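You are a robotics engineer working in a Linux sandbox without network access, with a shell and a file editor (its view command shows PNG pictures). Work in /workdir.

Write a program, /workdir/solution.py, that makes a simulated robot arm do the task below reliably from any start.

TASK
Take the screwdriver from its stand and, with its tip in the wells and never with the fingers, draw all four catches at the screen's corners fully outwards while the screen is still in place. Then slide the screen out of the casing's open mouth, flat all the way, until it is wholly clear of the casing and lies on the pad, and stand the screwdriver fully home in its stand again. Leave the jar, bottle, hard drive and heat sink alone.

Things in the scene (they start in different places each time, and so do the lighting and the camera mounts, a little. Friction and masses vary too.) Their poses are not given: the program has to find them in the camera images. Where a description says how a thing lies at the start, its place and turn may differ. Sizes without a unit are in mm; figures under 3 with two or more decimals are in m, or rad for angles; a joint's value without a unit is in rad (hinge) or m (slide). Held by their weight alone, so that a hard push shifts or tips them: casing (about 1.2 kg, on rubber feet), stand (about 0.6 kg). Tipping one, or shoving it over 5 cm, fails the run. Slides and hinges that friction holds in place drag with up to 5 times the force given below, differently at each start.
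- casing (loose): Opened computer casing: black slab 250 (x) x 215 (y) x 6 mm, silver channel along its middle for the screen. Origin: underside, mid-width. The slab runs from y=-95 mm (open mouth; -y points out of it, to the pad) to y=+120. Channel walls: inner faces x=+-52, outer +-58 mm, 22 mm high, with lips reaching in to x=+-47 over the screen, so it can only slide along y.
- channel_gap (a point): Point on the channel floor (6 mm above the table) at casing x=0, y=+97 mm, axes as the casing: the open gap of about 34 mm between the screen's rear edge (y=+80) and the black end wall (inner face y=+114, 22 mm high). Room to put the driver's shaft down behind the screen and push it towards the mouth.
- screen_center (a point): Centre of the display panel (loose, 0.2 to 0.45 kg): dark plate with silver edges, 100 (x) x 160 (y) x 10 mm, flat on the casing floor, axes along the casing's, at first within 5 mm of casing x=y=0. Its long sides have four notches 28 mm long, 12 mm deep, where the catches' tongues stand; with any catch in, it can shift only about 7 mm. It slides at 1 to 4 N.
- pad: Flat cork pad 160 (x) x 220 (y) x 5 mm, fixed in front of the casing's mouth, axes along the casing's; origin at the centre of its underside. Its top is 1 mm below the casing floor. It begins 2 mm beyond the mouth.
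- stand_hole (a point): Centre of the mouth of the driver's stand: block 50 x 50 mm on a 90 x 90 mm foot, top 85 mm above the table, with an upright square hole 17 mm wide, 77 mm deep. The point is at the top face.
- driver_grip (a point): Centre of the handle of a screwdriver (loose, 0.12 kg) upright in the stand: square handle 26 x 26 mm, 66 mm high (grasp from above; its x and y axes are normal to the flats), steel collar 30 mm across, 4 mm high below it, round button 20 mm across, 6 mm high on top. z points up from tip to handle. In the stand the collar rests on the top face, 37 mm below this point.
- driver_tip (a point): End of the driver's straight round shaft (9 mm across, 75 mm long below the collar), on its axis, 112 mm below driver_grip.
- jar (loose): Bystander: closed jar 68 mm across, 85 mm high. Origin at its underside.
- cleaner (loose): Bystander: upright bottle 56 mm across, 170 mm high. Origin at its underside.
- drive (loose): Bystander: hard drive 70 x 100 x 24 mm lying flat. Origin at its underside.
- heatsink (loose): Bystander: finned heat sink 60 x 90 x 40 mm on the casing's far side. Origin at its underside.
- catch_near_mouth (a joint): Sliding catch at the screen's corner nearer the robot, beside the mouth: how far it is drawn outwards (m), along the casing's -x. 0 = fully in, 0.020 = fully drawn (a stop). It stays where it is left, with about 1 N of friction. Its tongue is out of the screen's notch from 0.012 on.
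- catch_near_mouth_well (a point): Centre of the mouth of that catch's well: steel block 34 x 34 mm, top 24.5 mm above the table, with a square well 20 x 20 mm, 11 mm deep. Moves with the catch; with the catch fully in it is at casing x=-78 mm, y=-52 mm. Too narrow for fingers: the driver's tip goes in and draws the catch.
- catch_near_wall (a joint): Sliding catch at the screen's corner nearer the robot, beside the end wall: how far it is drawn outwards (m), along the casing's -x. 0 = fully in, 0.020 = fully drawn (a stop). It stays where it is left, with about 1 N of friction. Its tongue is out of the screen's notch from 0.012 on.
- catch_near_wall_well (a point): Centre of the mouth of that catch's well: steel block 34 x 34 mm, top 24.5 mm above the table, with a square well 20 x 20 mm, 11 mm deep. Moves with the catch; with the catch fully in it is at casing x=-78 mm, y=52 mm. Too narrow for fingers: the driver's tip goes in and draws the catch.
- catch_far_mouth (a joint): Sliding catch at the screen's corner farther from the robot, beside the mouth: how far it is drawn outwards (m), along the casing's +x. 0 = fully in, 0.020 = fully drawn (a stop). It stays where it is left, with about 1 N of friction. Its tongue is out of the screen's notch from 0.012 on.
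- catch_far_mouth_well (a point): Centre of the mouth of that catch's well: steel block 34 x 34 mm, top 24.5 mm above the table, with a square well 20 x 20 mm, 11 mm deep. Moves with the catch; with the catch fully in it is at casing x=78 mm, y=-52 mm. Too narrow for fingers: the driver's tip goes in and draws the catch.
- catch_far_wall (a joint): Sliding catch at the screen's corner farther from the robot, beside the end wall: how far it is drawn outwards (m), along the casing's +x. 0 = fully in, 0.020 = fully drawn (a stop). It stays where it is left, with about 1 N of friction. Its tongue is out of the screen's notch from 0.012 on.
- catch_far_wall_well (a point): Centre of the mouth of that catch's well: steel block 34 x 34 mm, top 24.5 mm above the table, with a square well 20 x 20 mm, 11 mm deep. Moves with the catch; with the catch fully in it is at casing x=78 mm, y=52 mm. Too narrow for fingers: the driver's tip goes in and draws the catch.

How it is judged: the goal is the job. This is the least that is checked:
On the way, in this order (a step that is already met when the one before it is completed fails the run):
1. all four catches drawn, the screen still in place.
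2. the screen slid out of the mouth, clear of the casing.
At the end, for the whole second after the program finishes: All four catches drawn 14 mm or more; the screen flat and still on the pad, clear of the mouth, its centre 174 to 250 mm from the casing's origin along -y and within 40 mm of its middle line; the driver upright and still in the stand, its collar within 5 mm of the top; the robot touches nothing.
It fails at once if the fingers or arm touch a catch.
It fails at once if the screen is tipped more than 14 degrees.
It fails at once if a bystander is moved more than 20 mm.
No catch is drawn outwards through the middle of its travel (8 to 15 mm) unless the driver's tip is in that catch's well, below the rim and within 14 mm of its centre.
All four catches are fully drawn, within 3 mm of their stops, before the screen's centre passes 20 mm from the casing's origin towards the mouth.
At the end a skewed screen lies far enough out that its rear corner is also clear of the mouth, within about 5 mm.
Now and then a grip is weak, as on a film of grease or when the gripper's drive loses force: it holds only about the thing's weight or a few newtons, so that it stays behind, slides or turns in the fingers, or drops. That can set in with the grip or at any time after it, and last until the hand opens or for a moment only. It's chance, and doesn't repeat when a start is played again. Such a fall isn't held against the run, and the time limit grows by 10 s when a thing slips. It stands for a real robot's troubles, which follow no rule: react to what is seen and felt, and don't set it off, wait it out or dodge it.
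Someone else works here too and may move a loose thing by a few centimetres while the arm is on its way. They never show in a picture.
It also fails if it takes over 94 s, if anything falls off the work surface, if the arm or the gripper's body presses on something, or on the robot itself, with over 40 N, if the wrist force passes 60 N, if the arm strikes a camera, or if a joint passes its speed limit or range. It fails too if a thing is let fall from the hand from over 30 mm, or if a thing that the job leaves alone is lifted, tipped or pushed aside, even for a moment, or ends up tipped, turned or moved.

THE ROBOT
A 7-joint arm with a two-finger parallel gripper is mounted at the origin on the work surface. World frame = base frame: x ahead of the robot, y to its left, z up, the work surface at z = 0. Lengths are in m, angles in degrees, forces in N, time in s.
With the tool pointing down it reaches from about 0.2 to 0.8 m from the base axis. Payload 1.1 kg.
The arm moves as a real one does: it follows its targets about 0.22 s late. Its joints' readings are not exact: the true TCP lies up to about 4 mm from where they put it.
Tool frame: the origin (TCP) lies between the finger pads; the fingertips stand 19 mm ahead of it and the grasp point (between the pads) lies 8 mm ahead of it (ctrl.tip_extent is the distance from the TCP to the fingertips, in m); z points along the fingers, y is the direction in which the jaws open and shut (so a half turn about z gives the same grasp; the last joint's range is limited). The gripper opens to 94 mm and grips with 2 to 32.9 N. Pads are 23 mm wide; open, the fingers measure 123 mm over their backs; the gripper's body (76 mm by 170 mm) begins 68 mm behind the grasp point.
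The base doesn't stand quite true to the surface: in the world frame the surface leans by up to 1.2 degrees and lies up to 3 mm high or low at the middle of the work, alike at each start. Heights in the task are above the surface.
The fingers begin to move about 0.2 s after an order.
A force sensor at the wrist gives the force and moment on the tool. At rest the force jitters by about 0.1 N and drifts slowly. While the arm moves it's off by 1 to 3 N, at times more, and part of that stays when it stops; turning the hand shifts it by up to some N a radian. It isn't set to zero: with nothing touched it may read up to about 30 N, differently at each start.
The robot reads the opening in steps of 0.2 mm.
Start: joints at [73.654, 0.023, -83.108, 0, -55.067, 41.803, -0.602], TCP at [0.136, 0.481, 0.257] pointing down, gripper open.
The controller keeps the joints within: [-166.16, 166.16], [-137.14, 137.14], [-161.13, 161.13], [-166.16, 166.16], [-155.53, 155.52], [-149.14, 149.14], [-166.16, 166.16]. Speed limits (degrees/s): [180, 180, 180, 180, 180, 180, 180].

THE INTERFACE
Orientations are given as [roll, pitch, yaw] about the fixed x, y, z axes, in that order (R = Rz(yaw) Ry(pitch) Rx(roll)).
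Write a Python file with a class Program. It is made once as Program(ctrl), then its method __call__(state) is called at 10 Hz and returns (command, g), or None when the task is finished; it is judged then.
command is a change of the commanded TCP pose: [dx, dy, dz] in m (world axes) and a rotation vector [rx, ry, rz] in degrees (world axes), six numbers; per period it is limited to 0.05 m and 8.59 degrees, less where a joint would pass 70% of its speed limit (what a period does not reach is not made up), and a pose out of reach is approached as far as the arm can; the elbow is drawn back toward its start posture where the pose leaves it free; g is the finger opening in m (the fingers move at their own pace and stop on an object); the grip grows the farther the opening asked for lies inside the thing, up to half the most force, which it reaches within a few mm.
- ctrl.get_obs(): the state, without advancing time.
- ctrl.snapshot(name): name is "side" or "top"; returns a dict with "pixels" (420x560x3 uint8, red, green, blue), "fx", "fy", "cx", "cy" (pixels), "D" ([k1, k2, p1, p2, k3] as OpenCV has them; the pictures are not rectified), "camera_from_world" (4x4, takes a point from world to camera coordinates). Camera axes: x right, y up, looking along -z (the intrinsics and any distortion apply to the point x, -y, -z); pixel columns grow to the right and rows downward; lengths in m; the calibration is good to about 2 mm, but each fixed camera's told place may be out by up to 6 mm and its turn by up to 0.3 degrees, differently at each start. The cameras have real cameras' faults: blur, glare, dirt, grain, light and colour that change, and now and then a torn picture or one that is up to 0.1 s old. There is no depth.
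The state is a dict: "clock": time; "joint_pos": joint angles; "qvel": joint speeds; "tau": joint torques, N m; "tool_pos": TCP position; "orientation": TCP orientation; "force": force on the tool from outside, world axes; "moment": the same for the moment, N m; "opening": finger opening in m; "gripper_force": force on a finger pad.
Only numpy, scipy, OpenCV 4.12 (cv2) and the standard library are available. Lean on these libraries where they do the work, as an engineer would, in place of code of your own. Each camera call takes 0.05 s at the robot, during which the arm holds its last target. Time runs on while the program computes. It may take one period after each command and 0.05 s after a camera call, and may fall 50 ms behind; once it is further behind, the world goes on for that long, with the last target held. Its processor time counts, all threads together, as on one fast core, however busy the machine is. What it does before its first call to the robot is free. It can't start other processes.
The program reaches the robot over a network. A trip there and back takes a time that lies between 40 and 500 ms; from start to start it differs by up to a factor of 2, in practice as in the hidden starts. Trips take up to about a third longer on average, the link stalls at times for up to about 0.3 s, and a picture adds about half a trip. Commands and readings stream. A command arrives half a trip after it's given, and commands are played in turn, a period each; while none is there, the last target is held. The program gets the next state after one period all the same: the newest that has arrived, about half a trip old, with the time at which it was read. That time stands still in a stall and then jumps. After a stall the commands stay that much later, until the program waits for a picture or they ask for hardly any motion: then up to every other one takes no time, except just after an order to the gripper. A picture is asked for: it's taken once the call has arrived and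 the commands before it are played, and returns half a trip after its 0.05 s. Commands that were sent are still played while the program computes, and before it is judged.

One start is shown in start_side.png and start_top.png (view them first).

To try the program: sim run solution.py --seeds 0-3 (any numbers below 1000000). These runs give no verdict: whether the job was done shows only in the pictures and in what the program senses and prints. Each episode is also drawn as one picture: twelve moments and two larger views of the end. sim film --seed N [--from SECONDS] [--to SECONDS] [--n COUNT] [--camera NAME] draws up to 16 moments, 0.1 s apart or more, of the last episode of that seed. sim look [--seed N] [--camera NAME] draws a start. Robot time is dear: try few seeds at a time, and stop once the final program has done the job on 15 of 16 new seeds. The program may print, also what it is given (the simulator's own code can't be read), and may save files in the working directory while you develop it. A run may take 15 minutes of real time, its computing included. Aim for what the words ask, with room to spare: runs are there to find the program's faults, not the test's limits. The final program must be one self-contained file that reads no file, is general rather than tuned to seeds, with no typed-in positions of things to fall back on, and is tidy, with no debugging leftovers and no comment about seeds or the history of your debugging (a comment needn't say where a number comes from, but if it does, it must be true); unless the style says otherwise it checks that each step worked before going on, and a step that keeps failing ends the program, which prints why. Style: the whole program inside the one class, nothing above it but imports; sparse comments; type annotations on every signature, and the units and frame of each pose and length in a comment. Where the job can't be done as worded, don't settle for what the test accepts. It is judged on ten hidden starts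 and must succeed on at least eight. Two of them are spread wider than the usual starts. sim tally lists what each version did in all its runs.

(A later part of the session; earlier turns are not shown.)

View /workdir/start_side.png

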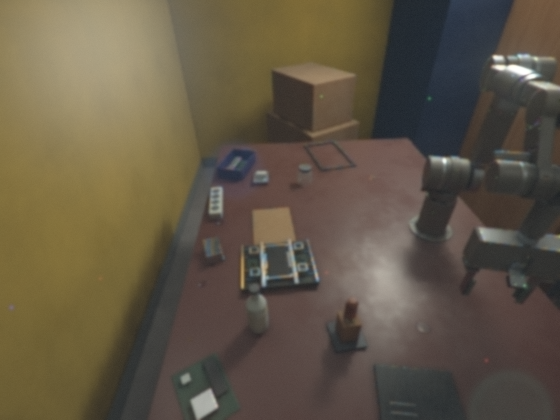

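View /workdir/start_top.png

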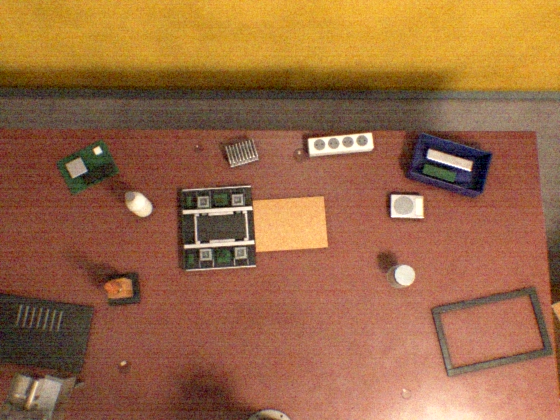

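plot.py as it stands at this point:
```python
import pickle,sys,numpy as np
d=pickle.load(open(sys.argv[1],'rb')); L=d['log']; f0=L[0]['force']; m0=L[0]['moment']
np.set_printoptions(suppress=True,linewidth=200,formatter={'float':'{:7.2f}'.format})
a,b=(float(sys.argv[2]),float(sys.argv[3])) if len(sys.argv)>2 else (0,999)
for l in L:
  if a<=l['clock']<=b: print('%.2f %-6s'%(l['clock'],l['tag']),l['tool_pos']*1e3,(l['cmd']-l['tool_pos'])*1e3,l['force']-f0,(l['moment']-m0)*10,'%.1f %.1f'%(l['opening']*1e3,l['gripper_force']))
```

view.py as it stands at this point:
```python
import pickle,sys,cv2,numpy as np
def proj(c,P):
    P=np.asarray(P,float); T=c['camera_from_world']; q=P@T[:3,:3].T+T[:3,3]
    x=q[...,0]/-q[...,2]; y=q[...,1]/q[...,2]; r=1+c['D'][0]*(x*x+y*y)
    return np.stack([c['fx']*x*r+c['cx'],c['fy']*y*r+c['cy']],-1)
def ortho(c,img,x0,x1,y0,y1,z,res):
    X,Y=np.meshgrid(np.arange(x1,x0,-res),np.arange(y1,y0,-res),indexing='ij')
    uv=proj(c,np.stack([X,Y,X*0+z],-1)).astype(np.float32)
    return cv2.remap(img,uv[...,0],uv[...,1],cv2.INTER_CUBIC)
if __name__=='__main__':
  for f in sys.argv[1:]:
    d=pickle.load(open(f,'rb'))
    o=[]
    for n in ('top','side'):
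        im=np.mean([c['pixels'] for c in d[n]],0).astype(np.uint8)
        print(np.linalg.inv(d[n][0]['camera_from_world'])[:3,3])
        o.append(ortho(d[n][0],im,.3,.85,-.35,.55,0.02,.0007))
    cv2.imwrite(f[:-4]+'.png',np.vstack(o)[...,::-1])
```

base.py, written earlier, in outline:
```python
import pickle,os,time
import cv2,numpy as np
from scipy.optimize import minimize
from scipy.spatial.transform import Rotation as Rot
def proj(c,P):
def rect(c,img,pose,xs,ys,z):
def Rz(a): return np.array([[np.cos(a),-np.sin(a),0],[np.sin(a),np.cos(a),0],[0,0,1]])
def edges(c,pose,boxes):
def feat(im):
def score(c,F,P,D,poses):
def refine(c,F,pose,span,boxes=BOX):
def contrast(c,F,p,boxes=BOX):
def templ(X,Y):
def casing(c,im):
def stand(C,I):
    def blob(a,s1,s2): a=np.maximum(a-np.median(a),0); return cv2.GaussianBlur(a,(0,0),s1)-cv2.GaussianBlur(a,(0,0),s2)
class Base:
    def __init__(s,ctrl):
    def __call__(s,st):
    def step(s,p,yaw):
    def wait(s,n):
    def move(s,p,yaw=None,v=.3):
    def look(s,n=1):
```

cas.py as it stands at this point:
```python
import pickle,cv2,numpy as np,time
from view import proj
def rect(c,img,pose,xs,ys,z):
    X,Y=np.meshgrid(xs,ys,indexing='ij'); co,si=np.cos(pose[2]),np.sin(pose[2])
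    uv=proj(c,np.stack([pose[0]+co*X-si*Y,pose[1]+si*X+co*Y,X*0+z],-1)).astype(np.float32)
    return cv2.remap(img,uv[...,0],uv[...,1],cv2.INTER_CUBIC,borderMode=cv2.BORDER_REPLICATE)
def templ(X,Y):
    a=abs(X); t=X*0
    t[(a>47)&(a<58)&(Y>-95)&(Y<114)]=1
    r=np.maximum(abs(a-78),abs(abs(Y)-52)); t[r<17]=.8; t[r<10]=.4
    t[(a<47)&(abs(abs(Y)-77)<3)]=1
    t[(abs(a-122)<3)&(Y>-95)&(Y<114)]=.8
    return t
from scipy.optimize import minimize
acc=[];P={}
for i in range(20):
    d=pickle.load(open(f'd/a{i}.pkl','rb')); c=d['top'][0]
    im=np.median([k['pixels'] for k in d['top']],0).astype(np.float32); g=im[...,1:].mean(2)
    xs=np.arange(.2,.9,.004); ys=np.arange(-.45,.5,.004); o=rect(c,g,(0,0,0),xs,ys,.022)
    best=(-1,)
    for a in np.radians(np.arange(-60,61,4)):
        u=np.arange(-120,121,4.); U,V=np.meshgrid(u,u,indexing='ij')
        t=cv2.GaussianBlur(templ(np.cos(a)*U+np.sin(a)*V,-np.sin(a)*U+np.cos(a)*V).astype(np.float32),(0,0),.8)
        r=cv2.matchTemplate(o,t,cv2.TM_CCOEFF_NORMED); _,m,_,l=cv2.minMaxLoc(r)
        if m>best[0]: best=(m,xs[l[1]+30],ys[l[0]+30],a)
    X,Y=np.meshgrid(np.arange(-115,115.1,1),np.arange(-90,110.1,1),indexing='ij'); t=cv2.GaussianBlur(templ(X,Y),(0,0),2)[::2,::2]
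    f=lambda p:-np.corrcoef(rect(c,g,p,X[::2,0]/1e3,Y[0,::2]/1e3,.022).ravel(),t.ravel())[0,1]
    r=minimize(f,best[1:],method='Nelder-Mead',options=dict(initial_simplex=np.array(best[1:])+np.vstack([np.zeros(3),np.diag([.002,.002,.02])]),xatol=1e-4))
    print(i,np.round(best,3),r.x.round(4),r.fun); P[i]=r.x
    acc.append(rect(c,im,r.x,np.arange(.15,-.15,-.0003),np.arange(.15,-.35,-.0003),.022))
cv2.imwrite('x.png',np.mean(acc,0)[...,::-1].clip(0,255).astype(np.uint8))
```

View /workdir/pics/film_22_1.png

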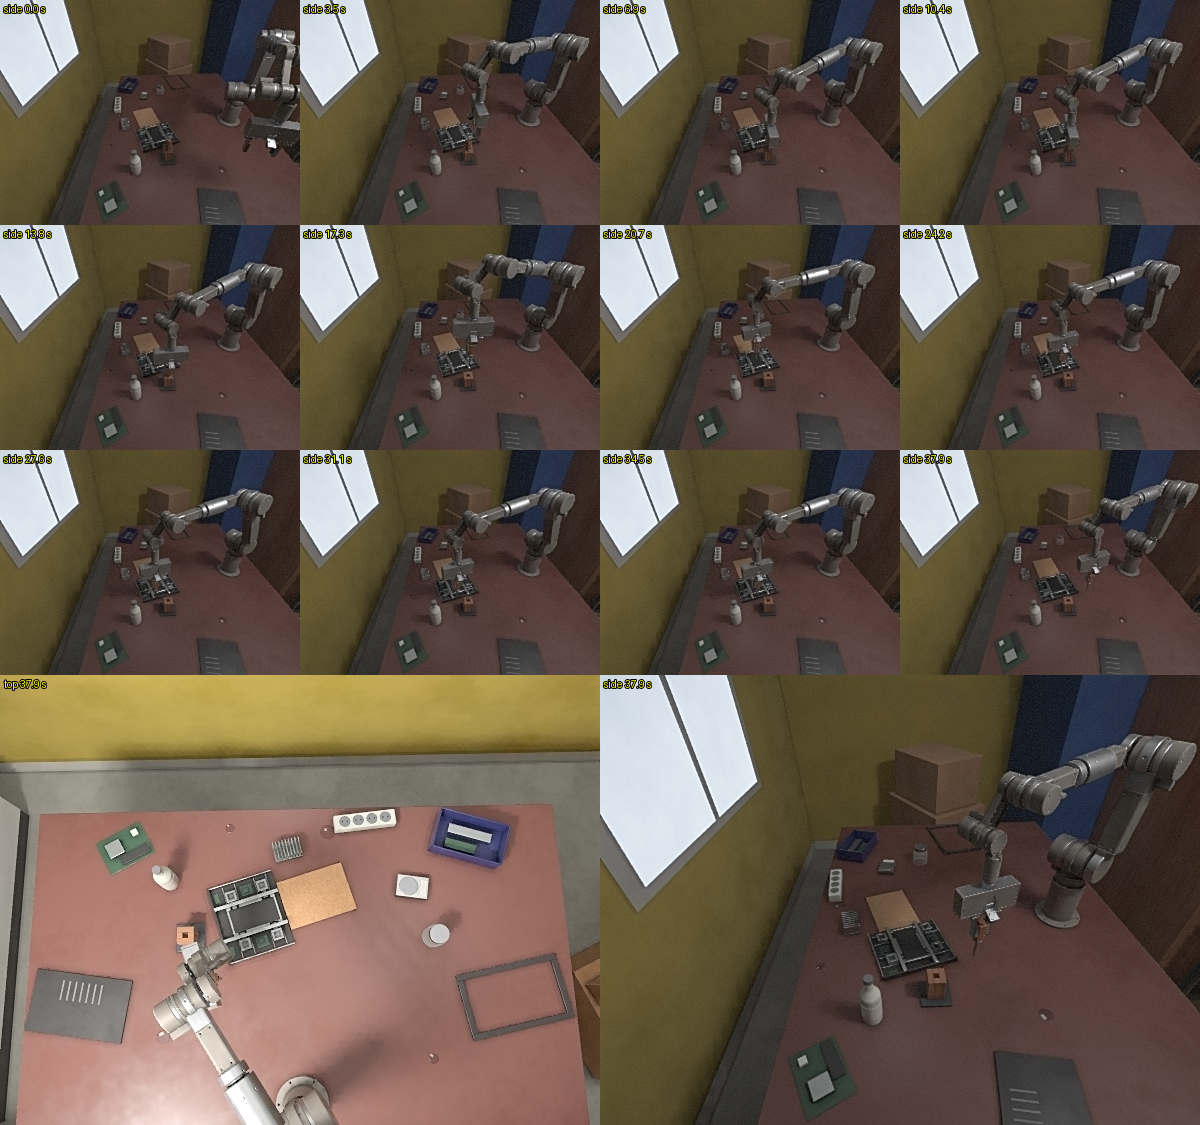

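```bash
cd /workdir; python3 plot.py d/e1.pkl | sed 's/  */ /g' | awk '$2 ~ /close|pz|px|py/ && NR%2==0'; python3 - <<'E'
import pickle,cv2,numpy as np
from view import proj
rows=[]
for i in (0,1):
  d=pickle.load(open(f'd/e{i}.pkl','rb'))
  for n in ('top','side'):
    r=[]
    for p in d['pics'][1:]:
        c=p[n][0]; uv=proj(c,p['obs']['tool_pos']-[0,0,.05]); a=cv2.getRectSubPix(c['pixels'],(110,110),tuple(uv)).astype(float); a=(a/np.percentile(a,99)*255).clip(0,255).astype(np.uint8)
        r.append(cv2.resize(a,(250,250),interpolation=cv2.INTER_CUBIC))
        if n=='top': print(p['tag'],p['obs']['joint_pos'].round(),p['obs']['orientation'].round(2))
    rows.append(np.hstack(r))
cv2.imwrite('x.png',np.vstack(rows)[...,::-1])
E
```

View /workdir/x.png

```text
6.64 close1 [ 498.47 341.64 135.30] [ -0.29 -0.56 -0.89] [ -4.68 -0.05 0.12] [ -0.28 0.22 0.34] 60.1 0.0
6.84 close1 [ 498.49 341.65 135.28] [ -0.31 -0.57 -0.87] [ -4.73 -0.05 0.07] [ -0.36 0.23 0.33] 56.7 0.0
7.04 close1 [ 498.48 341.65 135.28] [ -0.30 -0.57 -0.87] [ -4.50 -0.10 0.23] [ -0.67 0.39 0.35] 47.0 0.1
7.24 close1 [ 498.48 341.58 135.31] [ -0.31 -0.50 -0.90] [ -4.71 -1.74 1.54] [ -3.50 0.91 0.43] 43.0 0.8
7.44 close1 [ 498.47 341.58 135.29] [ -0.29 -0.50 -0.88] [ -4.82 -1.58 1.64] [ -3.39 0.81 0.40] 39.0 0.8
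7.64 close1 [ 498.57 341.66 135.28] [ -0.39 -0.58 -0.87] [ -4.95 -1.41 1.28] [ -2.79 0.81 0.38] 35.0 0.6
7.84 close1 [ 498.37 341.52 135.22] [ -0.19 -0.44 -0.81] [ -4.91 -1.30 1.32] [ -3.08 0.97 0.38] 31.0 0.7
8.04 close1 [ 498.16 341.38 135.18] [ 0.02 -0.30 -0.77] [ -4.53 -1.28 1.23] [ -2.67 0.38 0.34] 27.1 16.1
8.24 close1 [ 498.18 341.39 135.17] [ -0.00 -0.31 -0.76] [ -4.91 -1.65 1.68] [ -3.38 0.99 0.34] 27.1 16.0
8.44 close1 [ 498.18 341.39 135.17] [ -0.00 -0.31 -0.76] [ -4.90 -1.53 1.68] [ -3.36 0.94 0.36] 27.1 16.0
8.64 close1 [ 498.20 341.38 135.10] [ -0.02 -0.30 -0.69] [ -5.25 -2.32 6.06] [ -4.39 1.45 0.35] 27.1 16.0
8.84 close1 [ 498.20 341.38 135.10] [ -0.02 -0.30 -0.69] [ -5.19 -2.28 6.06] [ -4.40 1.44 0.36] 27.1 16.0
9.04 close1 [ 498.20 341.38 135.09] [ -0.02 -0.30 -0.68] [ -5.26 -2.29 5.99] [ -4.34 1.42 0.31] 27.1 16.0
13.19 close2 [ 497.97 341.99 134.79] [ 0.21 -0.91 -0.38] [ 0.82 1.02 0.08] [ -0.01 0.04 -0.09] 60.1 0.0
13.39 close2 [ 498.40 341.36 134.79] [ -0.23 -0.28 -0.38] [ 0.93 1.05 0.02] [ 0.04 0.11 -0.10] 39.6 0.0
13.59 close2 [ 498.30 341.22 134.78] [ -0.12 -0.14 -0.36] [ 1.03 0.92 -0.04] [ 0.09 0.16 -0.15] 25.9 16.4
13.79 close2 [ 498.29 341.22 134.78] [ -0.12 -0.14 -0.37] [ 0.99 1.08 -0.27] [ 0.10 0.09 -0.10] 25.9 16.4
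13.99 close2 [ 498.30 341.22 134.78] [ -0.12 -0.14 -0.37] [ 1.07 0.98 -0.16] [ 0.12 0.17 -0.13] 25.9 16.4
14.19 close2 [ 498.30 341.21 134.78] [ -0.12 -0.13 -0.37] [ 0.88 0.99 -0.07] [ 0.12 0.14 -0.12] 25.9 16.4
14.39 close2 [ 498.30 341.21 134.78] [ -0.12 -0.13 -0.37] [ 1.01 1.01 -0.26] [ 0.09 0.22 -0.10] 25.9 16.4
20.54 pz [ 558.27 149.33 144.83] [ -0.32 -0.73 -3.83] [ 1.40 1.88 -1.01] [ 0.14 0.10 -0.14] 25.9 16.4
20.74 pz [ 557.65 149.17 142.55] [ 0.30 -0.58 -4.55] [ 1.24 1.71 -1.05] [ 0.09 0.12 -0.20] 25.9 16.4
20.94 pz [ 557.92 149.24 139.76] [ 0.03 -0.64 -4.76] [ 1.33 1.79 -1.23] [ 0.12 0.11 -0.23] 25.9 16.4
21.14 pz [ 558.22 149.29 138.51] [ -0.27 -0.70 -5.01] [ -0.41 0.93 7.41] [ -2.25 5.22 -0.17] 25.9 16.4
21.34 pz [ 558.49 149.38 138.36] [ -0.54 -0.79 -4.86] [ -1.59 1.08 13.29] [ -2.21 9.15 -0.20] 25.9 16.5
21.54 pz [ 558.51 149.39 138.34] [ -0.56 -0.79 -4.84] [ -2.19 0.84 13.70] [ -2.44 9.70 -0.18] 25.9 16.5
24.42 px [ 529.78 241.95 144.19] [ -0.42 -0.65 -7.69] [ -2.00 -0.17 19.13] [ -5.12 10.42 0.04] 25.9 16.5
24.62 px [ 530.32 242.19 143.93] [ 1.89 0.04 -7.43] [ -1.87 -0.18 23.29] [ -4.94 9.69 0.02] 25.9 16.5
24.82 px [ 531.93 242.57 140.90] [ 3.14 0.59 -4.40] [ 2.49 0.92 -1.41] [ -3.36 -1.72 -0.10] 26.1 16.3
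25.02 px [ 531.66 242.07 133.51] [ 6.25 2.01 2.99] [ 1.71 0.16 -1.17] [ -3.89 -0.58 -0.14] 26.1 16.3
25.22 px [ 535.85 243.91 135.71] [ 4.92 1.10 0.79] [ 1.81 0.16 -1.24] [ -4.97 -0.66 -0.10] 25.9 16.3
25.42 px [ 539.33 245.45 136.92] [ 4.29 0.49 -0.42] [ 1.29 0.11 -1.05] [ -5.18 -0.46 -0.14] 25.9 16.3
25.62 px [ 542.29 246.76 137.23] [ 4.19 0.11 -0.73] [ 1.65 -0.03 -1.22] [ -5.14 -0.35 -0.20] 25.9 16.3
25.82 px [ 545.08 248.00 137.31] [ 4.24 -0.20 -0.81] [ 1.34 0.06 -1.14] [ -5.28 -0.47 -0.14] 25.9 16.4
26.02 px [ 547.81 249.21 137.33] [ 4.37 -0.48 -0.83] [ 1.40 -0.10 -0.99] [ -5.05 -0.68 -0.19] 25.9 16.4
26.22 px [ 551.42 249.52 137.47] [ 3.61 0.14 -0.97] [ 1.59 1.68 -1.19] [ -0.50 -0.06 -0.17] 25.9 16.4
26.42 px [ 554.38 249.84 137.46] [ 3.51 0.74 -0.96] [ 1.08 1.67 -1.30] [ 0.10 0.13 -0.15] 25.9 16.4
26.62 px [ 557.19 250.46 137.37] [ 3.54 1.05 -0.87] [ 1.36 1.90 -1.43] [ 0.13 0.05 -0.14] 25.9 16.4
26.82 px [ 560.02 251.31 137.35] [ 3.57 1.13 -0.85] [ 1.09 1.52 -1.09] [ 0.16 0.10 -0.17] 25.9 16.4
27.02 px [ 562.67 252.64 137.33] [ 3.77 0.73 -0.83] [ 1.39 1.91 -0.94] [ 0.12 0.01 -0.17] 25.9 16.4
27.22 px [ 565.52 253.56 137.33] [ 3.78 0.73 -0.83] [ 1.42 1.71 -0.98] [ 0.10 0.07 -0.14] 25.9 16.4
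27.42 px [ 568.37 254.49 137.33] [ 3.78 0.73 -0.83] [ 1.32 1.82 -0.94] [ 0.12 0.15 -0.17] 25.9 16.4
27.62 px [ 570.76 255.23 137.22] [ 4.24 0.92 -0.72] [ 0.54 1.66 -0.69] [ -0.63 2.50 -0.20] 25.9 16.4
27.82 px [ 571.95 255.52 136.57] [ 5.91 1.56 -0.07] [ -2.48 0.66 0.03] [ -3.10 10.49 -0.18] 25.9 16.5
28.02 px [ 574.17 256.17 136.16] [ 5.12 1.38 0.34] [ -3.23 0.01 -0.21] [ -5.47 13.28 -0.23] 26.1 16.6
28.22 px [ 577.50 257.20 136.32] [ 1.78 0.34 0.18] [ -2.60 0.33 -1.63] [ -5.14 11.53 -0.23] 26.1 16.6
28.42 px [ 578.71 257.74 136.88] [ 0.57 -0.20 -0.38] [ -2.68 0.05 -1.95] [ -4.42 11.81 -0.16] 26.1 16.6
29.82 py [ 560.91 251.04 137.33] [ -0.96 1.27 -0.83] [ 1.43 1.85 -1.21] [ 0.09 0.10 -0.15] 25.9 16.4
30.02 py [ 560.28 252.36 137.34] [ -0.95 1.85 -0.84] [ 1.85 1.33 -1.10] [ -1.31 -0.67 -0.21] 25.9 16.4
30.22 py [ 559.61 253.68 137.32] [ -0.90 2.43 -0.82] [ 1.71 0.02 -0.96] [ -5.25 -0.51 -0.17] 25.9 16.4
30.42 py [ 558.77 255.52 137.32] [ -0.36 1.54 -0.82] [ 2.02 -0.46 -1.09] [ -6.68 -0.80 -0.19] 25.9 16.4
30.62 py [ 558.16 256.90 137.32] [ 0.24 0.16 -0.82] [ 2.21 -0.63 -0.83] [ -6.59 -1.70 -0.12] 25.9 16.4
30.82 py [ 558.09 257.06 137.33] [ 0.31 -0.00 -0.83] [ 2.07 -0.37 -1.10] [ -6.01 -1.65 -0.12] 25.9 16.4
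32.22 py2 [ 561.78 247.95 137.26] [ -0.89 1.50 -0.76] [ 1.23 1.91 -1.00] [ 0.12 0.03 -0.19] 25.9 16.4
32.42 py2 [ 561.78 247.96 137.27] [ -1.52 3.40 -0.77] [ 1.23 1.98 -1.03] [ 0.11 0.07 -0.06] 25.9 16.4
32.62 py2 [ 561.78 247.96 137.27] [ -2.14 5.30 -0.77] [ 1.15 1.90 -1.19] [ 0.14 0.10 -0.22] 25.9 16.4
32.82 py2 [ 560.74 250.31 137.27] [ -1.71 4.85 -0.77] [ 1.53 2.01 -1.16] [ 0.10 0.11 -0.19] 25.9 16.4
33.02 py2 [ 559.12 253.90 137.26] [ -0.71 3.16 -0.76] [ 1.05 1.78 -0.73] [ 0.12 0.08 -0.13] 25.9 16.4
33.22 py2 [ 558.02 256.30 137.27] [ -0.24 2.67 -0.77] [ 1.28 1.70 -0.79] [ 0.07 0.07 -0.18] 25.9 16.4
33.42 py2 [ 557.40 257.66 137.27] [ 0.07 2.25 -0.77] [ 2.49 -0.56 -1.36] [ -6.29 -3.20 -0.14] 25.9 16.4
33.62 py2 [ 556.71 259.14 137.28] [ 0.76 0.78 -0.78] [ 2.26 -0.59 -1.46] [ -6.39 -2.69 -0.17] 25.9 16.4
33.82 py2 [ 557.35 259.89 138.38] [ 0.12 0.02 -1.88] [ 2.07 -0.88 -1.07] [ -7.56 -1.29 -0.20] 25.9 16.4
go [-42.  32. -54.   0. -42.  52. -12.] [-1.7998e+02  1.2000e-01  1.4963e+02]
down [-42.  34. -61.   0. -40.  45. -12.] [-179.97    0.18  149.63]
close1 [-42.  34. -61.   0. -40.  45. -12.] [-1.8000e+02  3.0000e-02  1.4963e+02]
rot [-42.  34. -61.   0. -40.  45.  78.] [179.99  -0.    59.66]
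lift [-42.  32. -52.  -0. -42.  54.  78.] [-1.7994e+02  1.3000e-01  5.9640e+01]
carry [ 18.   9. -88.  -0. -49.  35. 127.] [1.7999e+02 8.0000e-02 7.0370e+01]
pz [ 18.  10. -89.  -0. -48.  33. 127.] [ 1.7983e+02 -6.0000e-02  7.0380e+01]
b [ 40.  10. -83.  -0. -49.  38. 150.] [-1.7999e+02  1.2000e-01  7.0360e+01]
go [ 34.  17. -69.  -0. -48.  45.  31.] [-1.7999e+02  1.1000e-01 -1.7744e+02]
down [ 34.  20. -77.  -0. -45.  38.  31.] [ 1.8000e+02  1.4000e-01 -1.7733e+02]
close1 [ 34.  20. -77.  -0. -45.  38.  31.] [-1.7997e+02  1.0000e-01 -1.7733e+02]
rot [ 34.  20. -77.   0. -45.  38. -59.] [ 1.7998e+02  9.0000e-02 -8.7220e+01]
lift [ 34.  17. -67.   0. -49.  47. -59.] [ 1.7995e+02  8.0000e-02 -8.7330e+01]
carry [ 14.  15. -81.   0. -47.  37. -94.] [-1.7996e+02  1.5000e-01 -7.1980e+01]
pz [ 14.  15. -81.   0. -46.  37. -94.] [-1.7986e+02  1.4000e-01 -7.1980e+01]
b [  33.   -8. -100.    0.  -56.   32.  -75.] [ 1.800e+02  1.000e-01 -7.199e+01]
```

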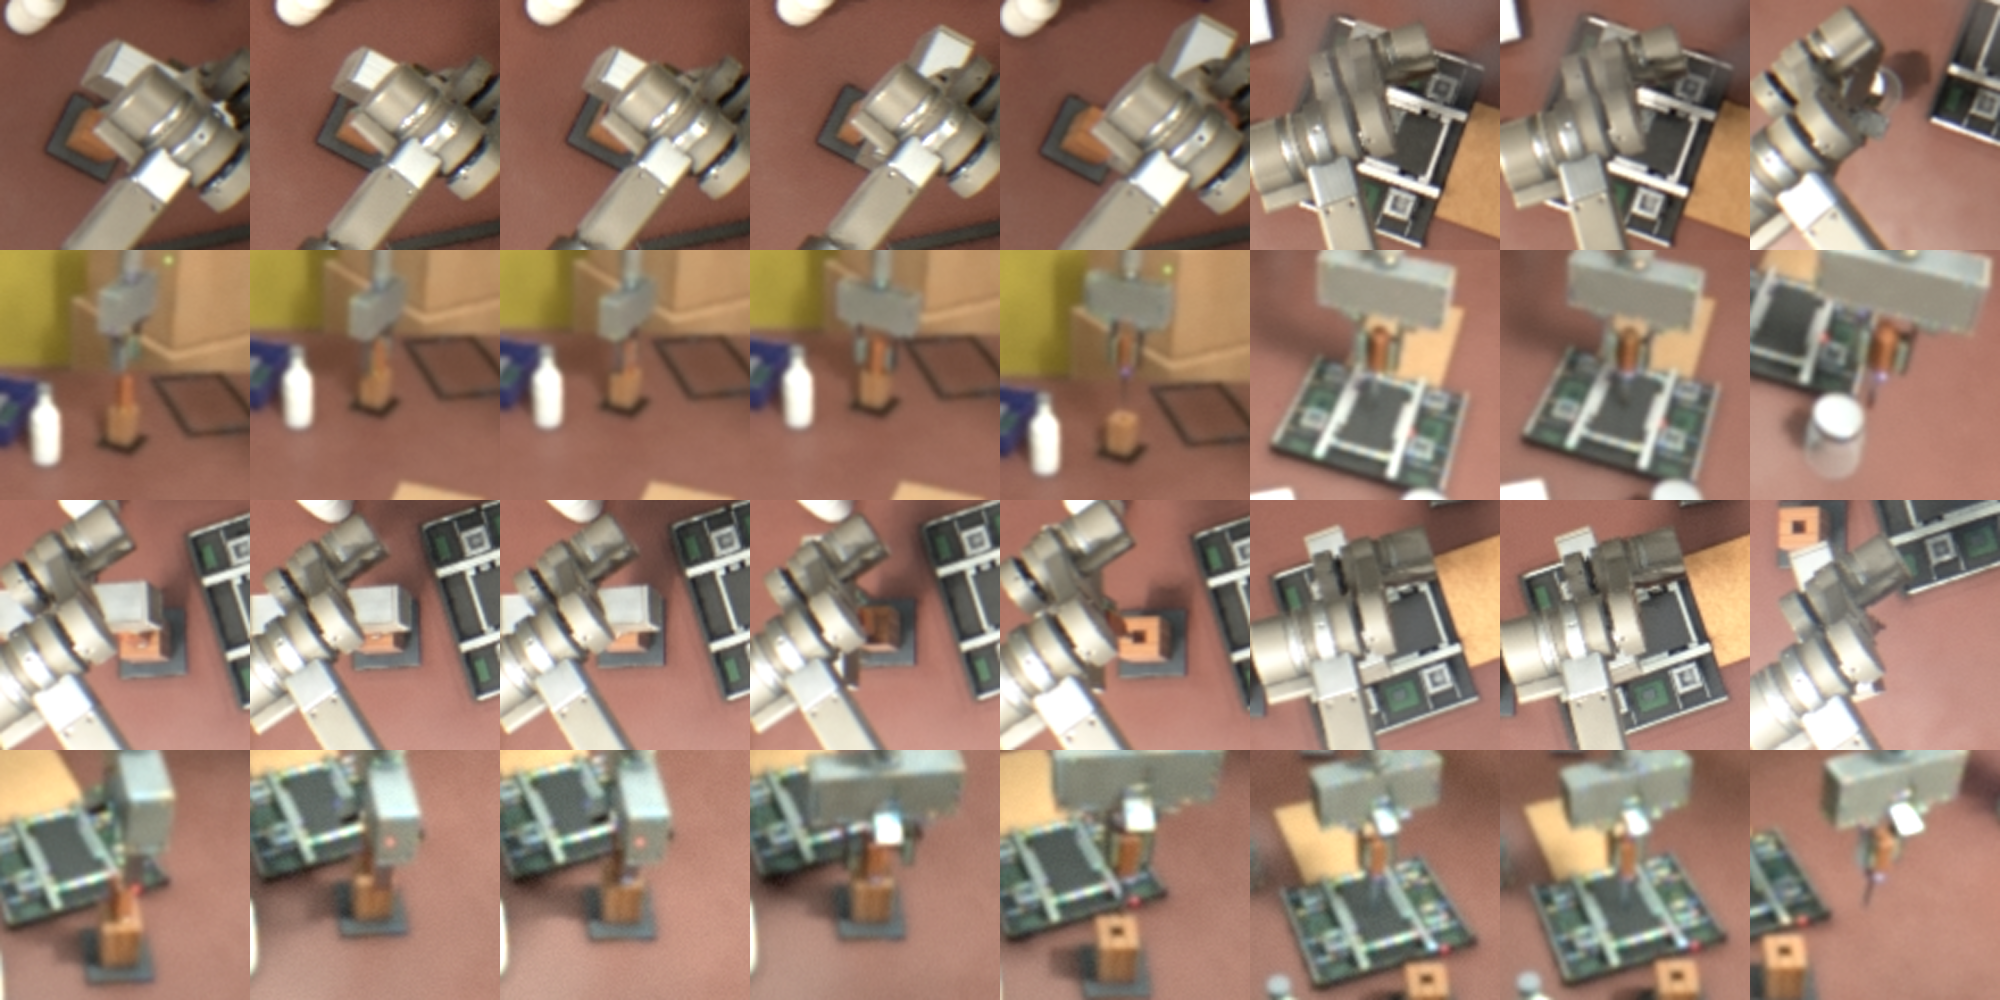

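```bash
cd /workdir; cat > t.py <<'E'
from base import *
for i in (0,1):
    d=pickle.load(open(f'd/e{i}.pkl','rb'))
    for k in (0,1,4,-1):
        p=d['pics'][k]; print(i,casing(p['top'][0],p['top'][0]['pixels'].astype(np.float32)))
o=[]
for i in range(20):
    if i==13: o.append(o[-1]*0); continue
    d=pickle.load(open(f'd/a{i}.pkl','rb'))
    C={n:d[n][0] for n in ('top','side')}; I={n:np.mean([k['pixels'] for k in d[n]],0).astype(np.float32) for n in C}
    P,p,q=stand(C,I); F=feat(I['top']); sc=[]
    A=np.radians(np.arange(-45,45,5))
    for a in A:
        pp=p+[0,0,a]; E,D=edges(C['top'],pp,BOX[2:])
        G=np.stack(np.meshgrid(np.linspace(-.004,.004,9),np.linspace(-.004,.004,9),[0]),-1).reshape(-1,3)+pp
        sc.append(score(C['top'],F,E,D,G).max())
    sc=np.array(sc); print(i,'stand %.0f rel %.0f'%(np.degrees(p[2]),np.degrees(A[sc.argmax()])),(100*sc/sc.max()).astype(int))
    a=rect(C['top'],cv2.resize(I['top'],None,fx=1,fy=1),p,np.linspace(.045,-.045,45),np.linspace(.045,-.045,45),.155); a=cv2.resize(a,(300,300),interpolation=cv2.INTER_CUBIC)
    o.append((a/np.percentile(a,99.5)*255).clip(0,255).astype(np.uint8))
cv2.imwrite('x.png',np.vstack([np.hstack(o[k:k+5]) for k in range(0,20,5)])[...,::-1])
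E
python3 t.py
```

View /workdir/x.png

```text
0 [ 0.51112637  0.16850828 -0.34174787]
0 [ 0.51106516  0.16848704 -0.34227605]
0 [ 0.51107553  0.16849396 -0.34239734]
0 [ 0.51124129  0.16848487 -0.3439198 ]
1 [0.55797414 0.14860147 0.31459864]
1 [0.55766818 0.14859336 0.31391214]
1 [0.5576635  0.14856882 0.31385141]
1 [0.56354341 0.15064365 0.29565555]
0 stand 3 rel 0 [ 93  93  96  96  93  94  95  96  98 100  99  98  97  97  96  93  92  92]
1 stand -30 rel -40 [ 99 100  98  98  98  96  93  91  89  88  89  89  90  90  92  94  95  97]
2 stand -21 rel -10 [ 86  87  91  94  95  96  98 100  99  97  96  96  95  92  90  90  90  89]
3 stand 2 rel -30 [ 97  98  99 100  98  96  94  91  89  88  88  86  86  87  88  89  92  95]
4 stand -0 rel 10 [96 95 94 94 95 93 93 94 97 98 99 99 99 99 99 99 97 96]
5 stand -15 rel 5 [ 93  93  93  94  94  95  97  99  99  99 100  99  98  96  95  94  93  93]
6 stand 20 rel 30 [ 98  97  96  95  93  93  91  91  92  92  92  93  99  99  98 100  99  98]
7 stand -13 rel -40 [ 98 100  99  98  98  99  99  98  95  93  89  86  83  85  87  87  87  93]
8 stand -13 rel 35 [ 96  94  91  89  88  86  85  85  85  88  89  92  94  96  96  98 100  98]
9 stand -24 rel 25 [ 91  89  88  87  89  90  91  93  96  97  98  98  99  99 100  99  98  95]
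10 stand -9 rel -30 [ 96  98  99 100  99  99  98  98  95  92  93  92  93  94  95  95  95  95]
11 stand 1 rel 35 [ 98  97  95  93  93  92  87  88  90  90  91  93  96  97  98  99 100  99]
12 stand 1 rel -10 [ 91  92  92  91  93  94  97 100  99  99  97  96  95  94  93  93  93  91]
14 stand -25 rel 0 [ 92  90  90  91  93  94  95  97  99 100  99  97  95  98  98  97  97  95]
15 stand 20 rel -10 [ 97  96  96  96  97  98  99 100  99  98  97  94  93  92  92  93  99  98]
16 stand 10 rel 35 [96 96 96 93 92 92 92 92 92 92 93 93 95 97 98 99 99 98]
17 stand 6 rel -25 [ 92  94  96  98 100  99  99  97  94  95  94  92  91  92  89  88  88  90]
18 stand 15 rel -35 [ 98  99 100  99  97  98  98  96  95  95  95  96  96  96  97  97  98  98]
19 stand -3 rel 30 [ 96  97  97  96  95  95  94  90  92  94  95  94  94  96  98 100  99  98]
```

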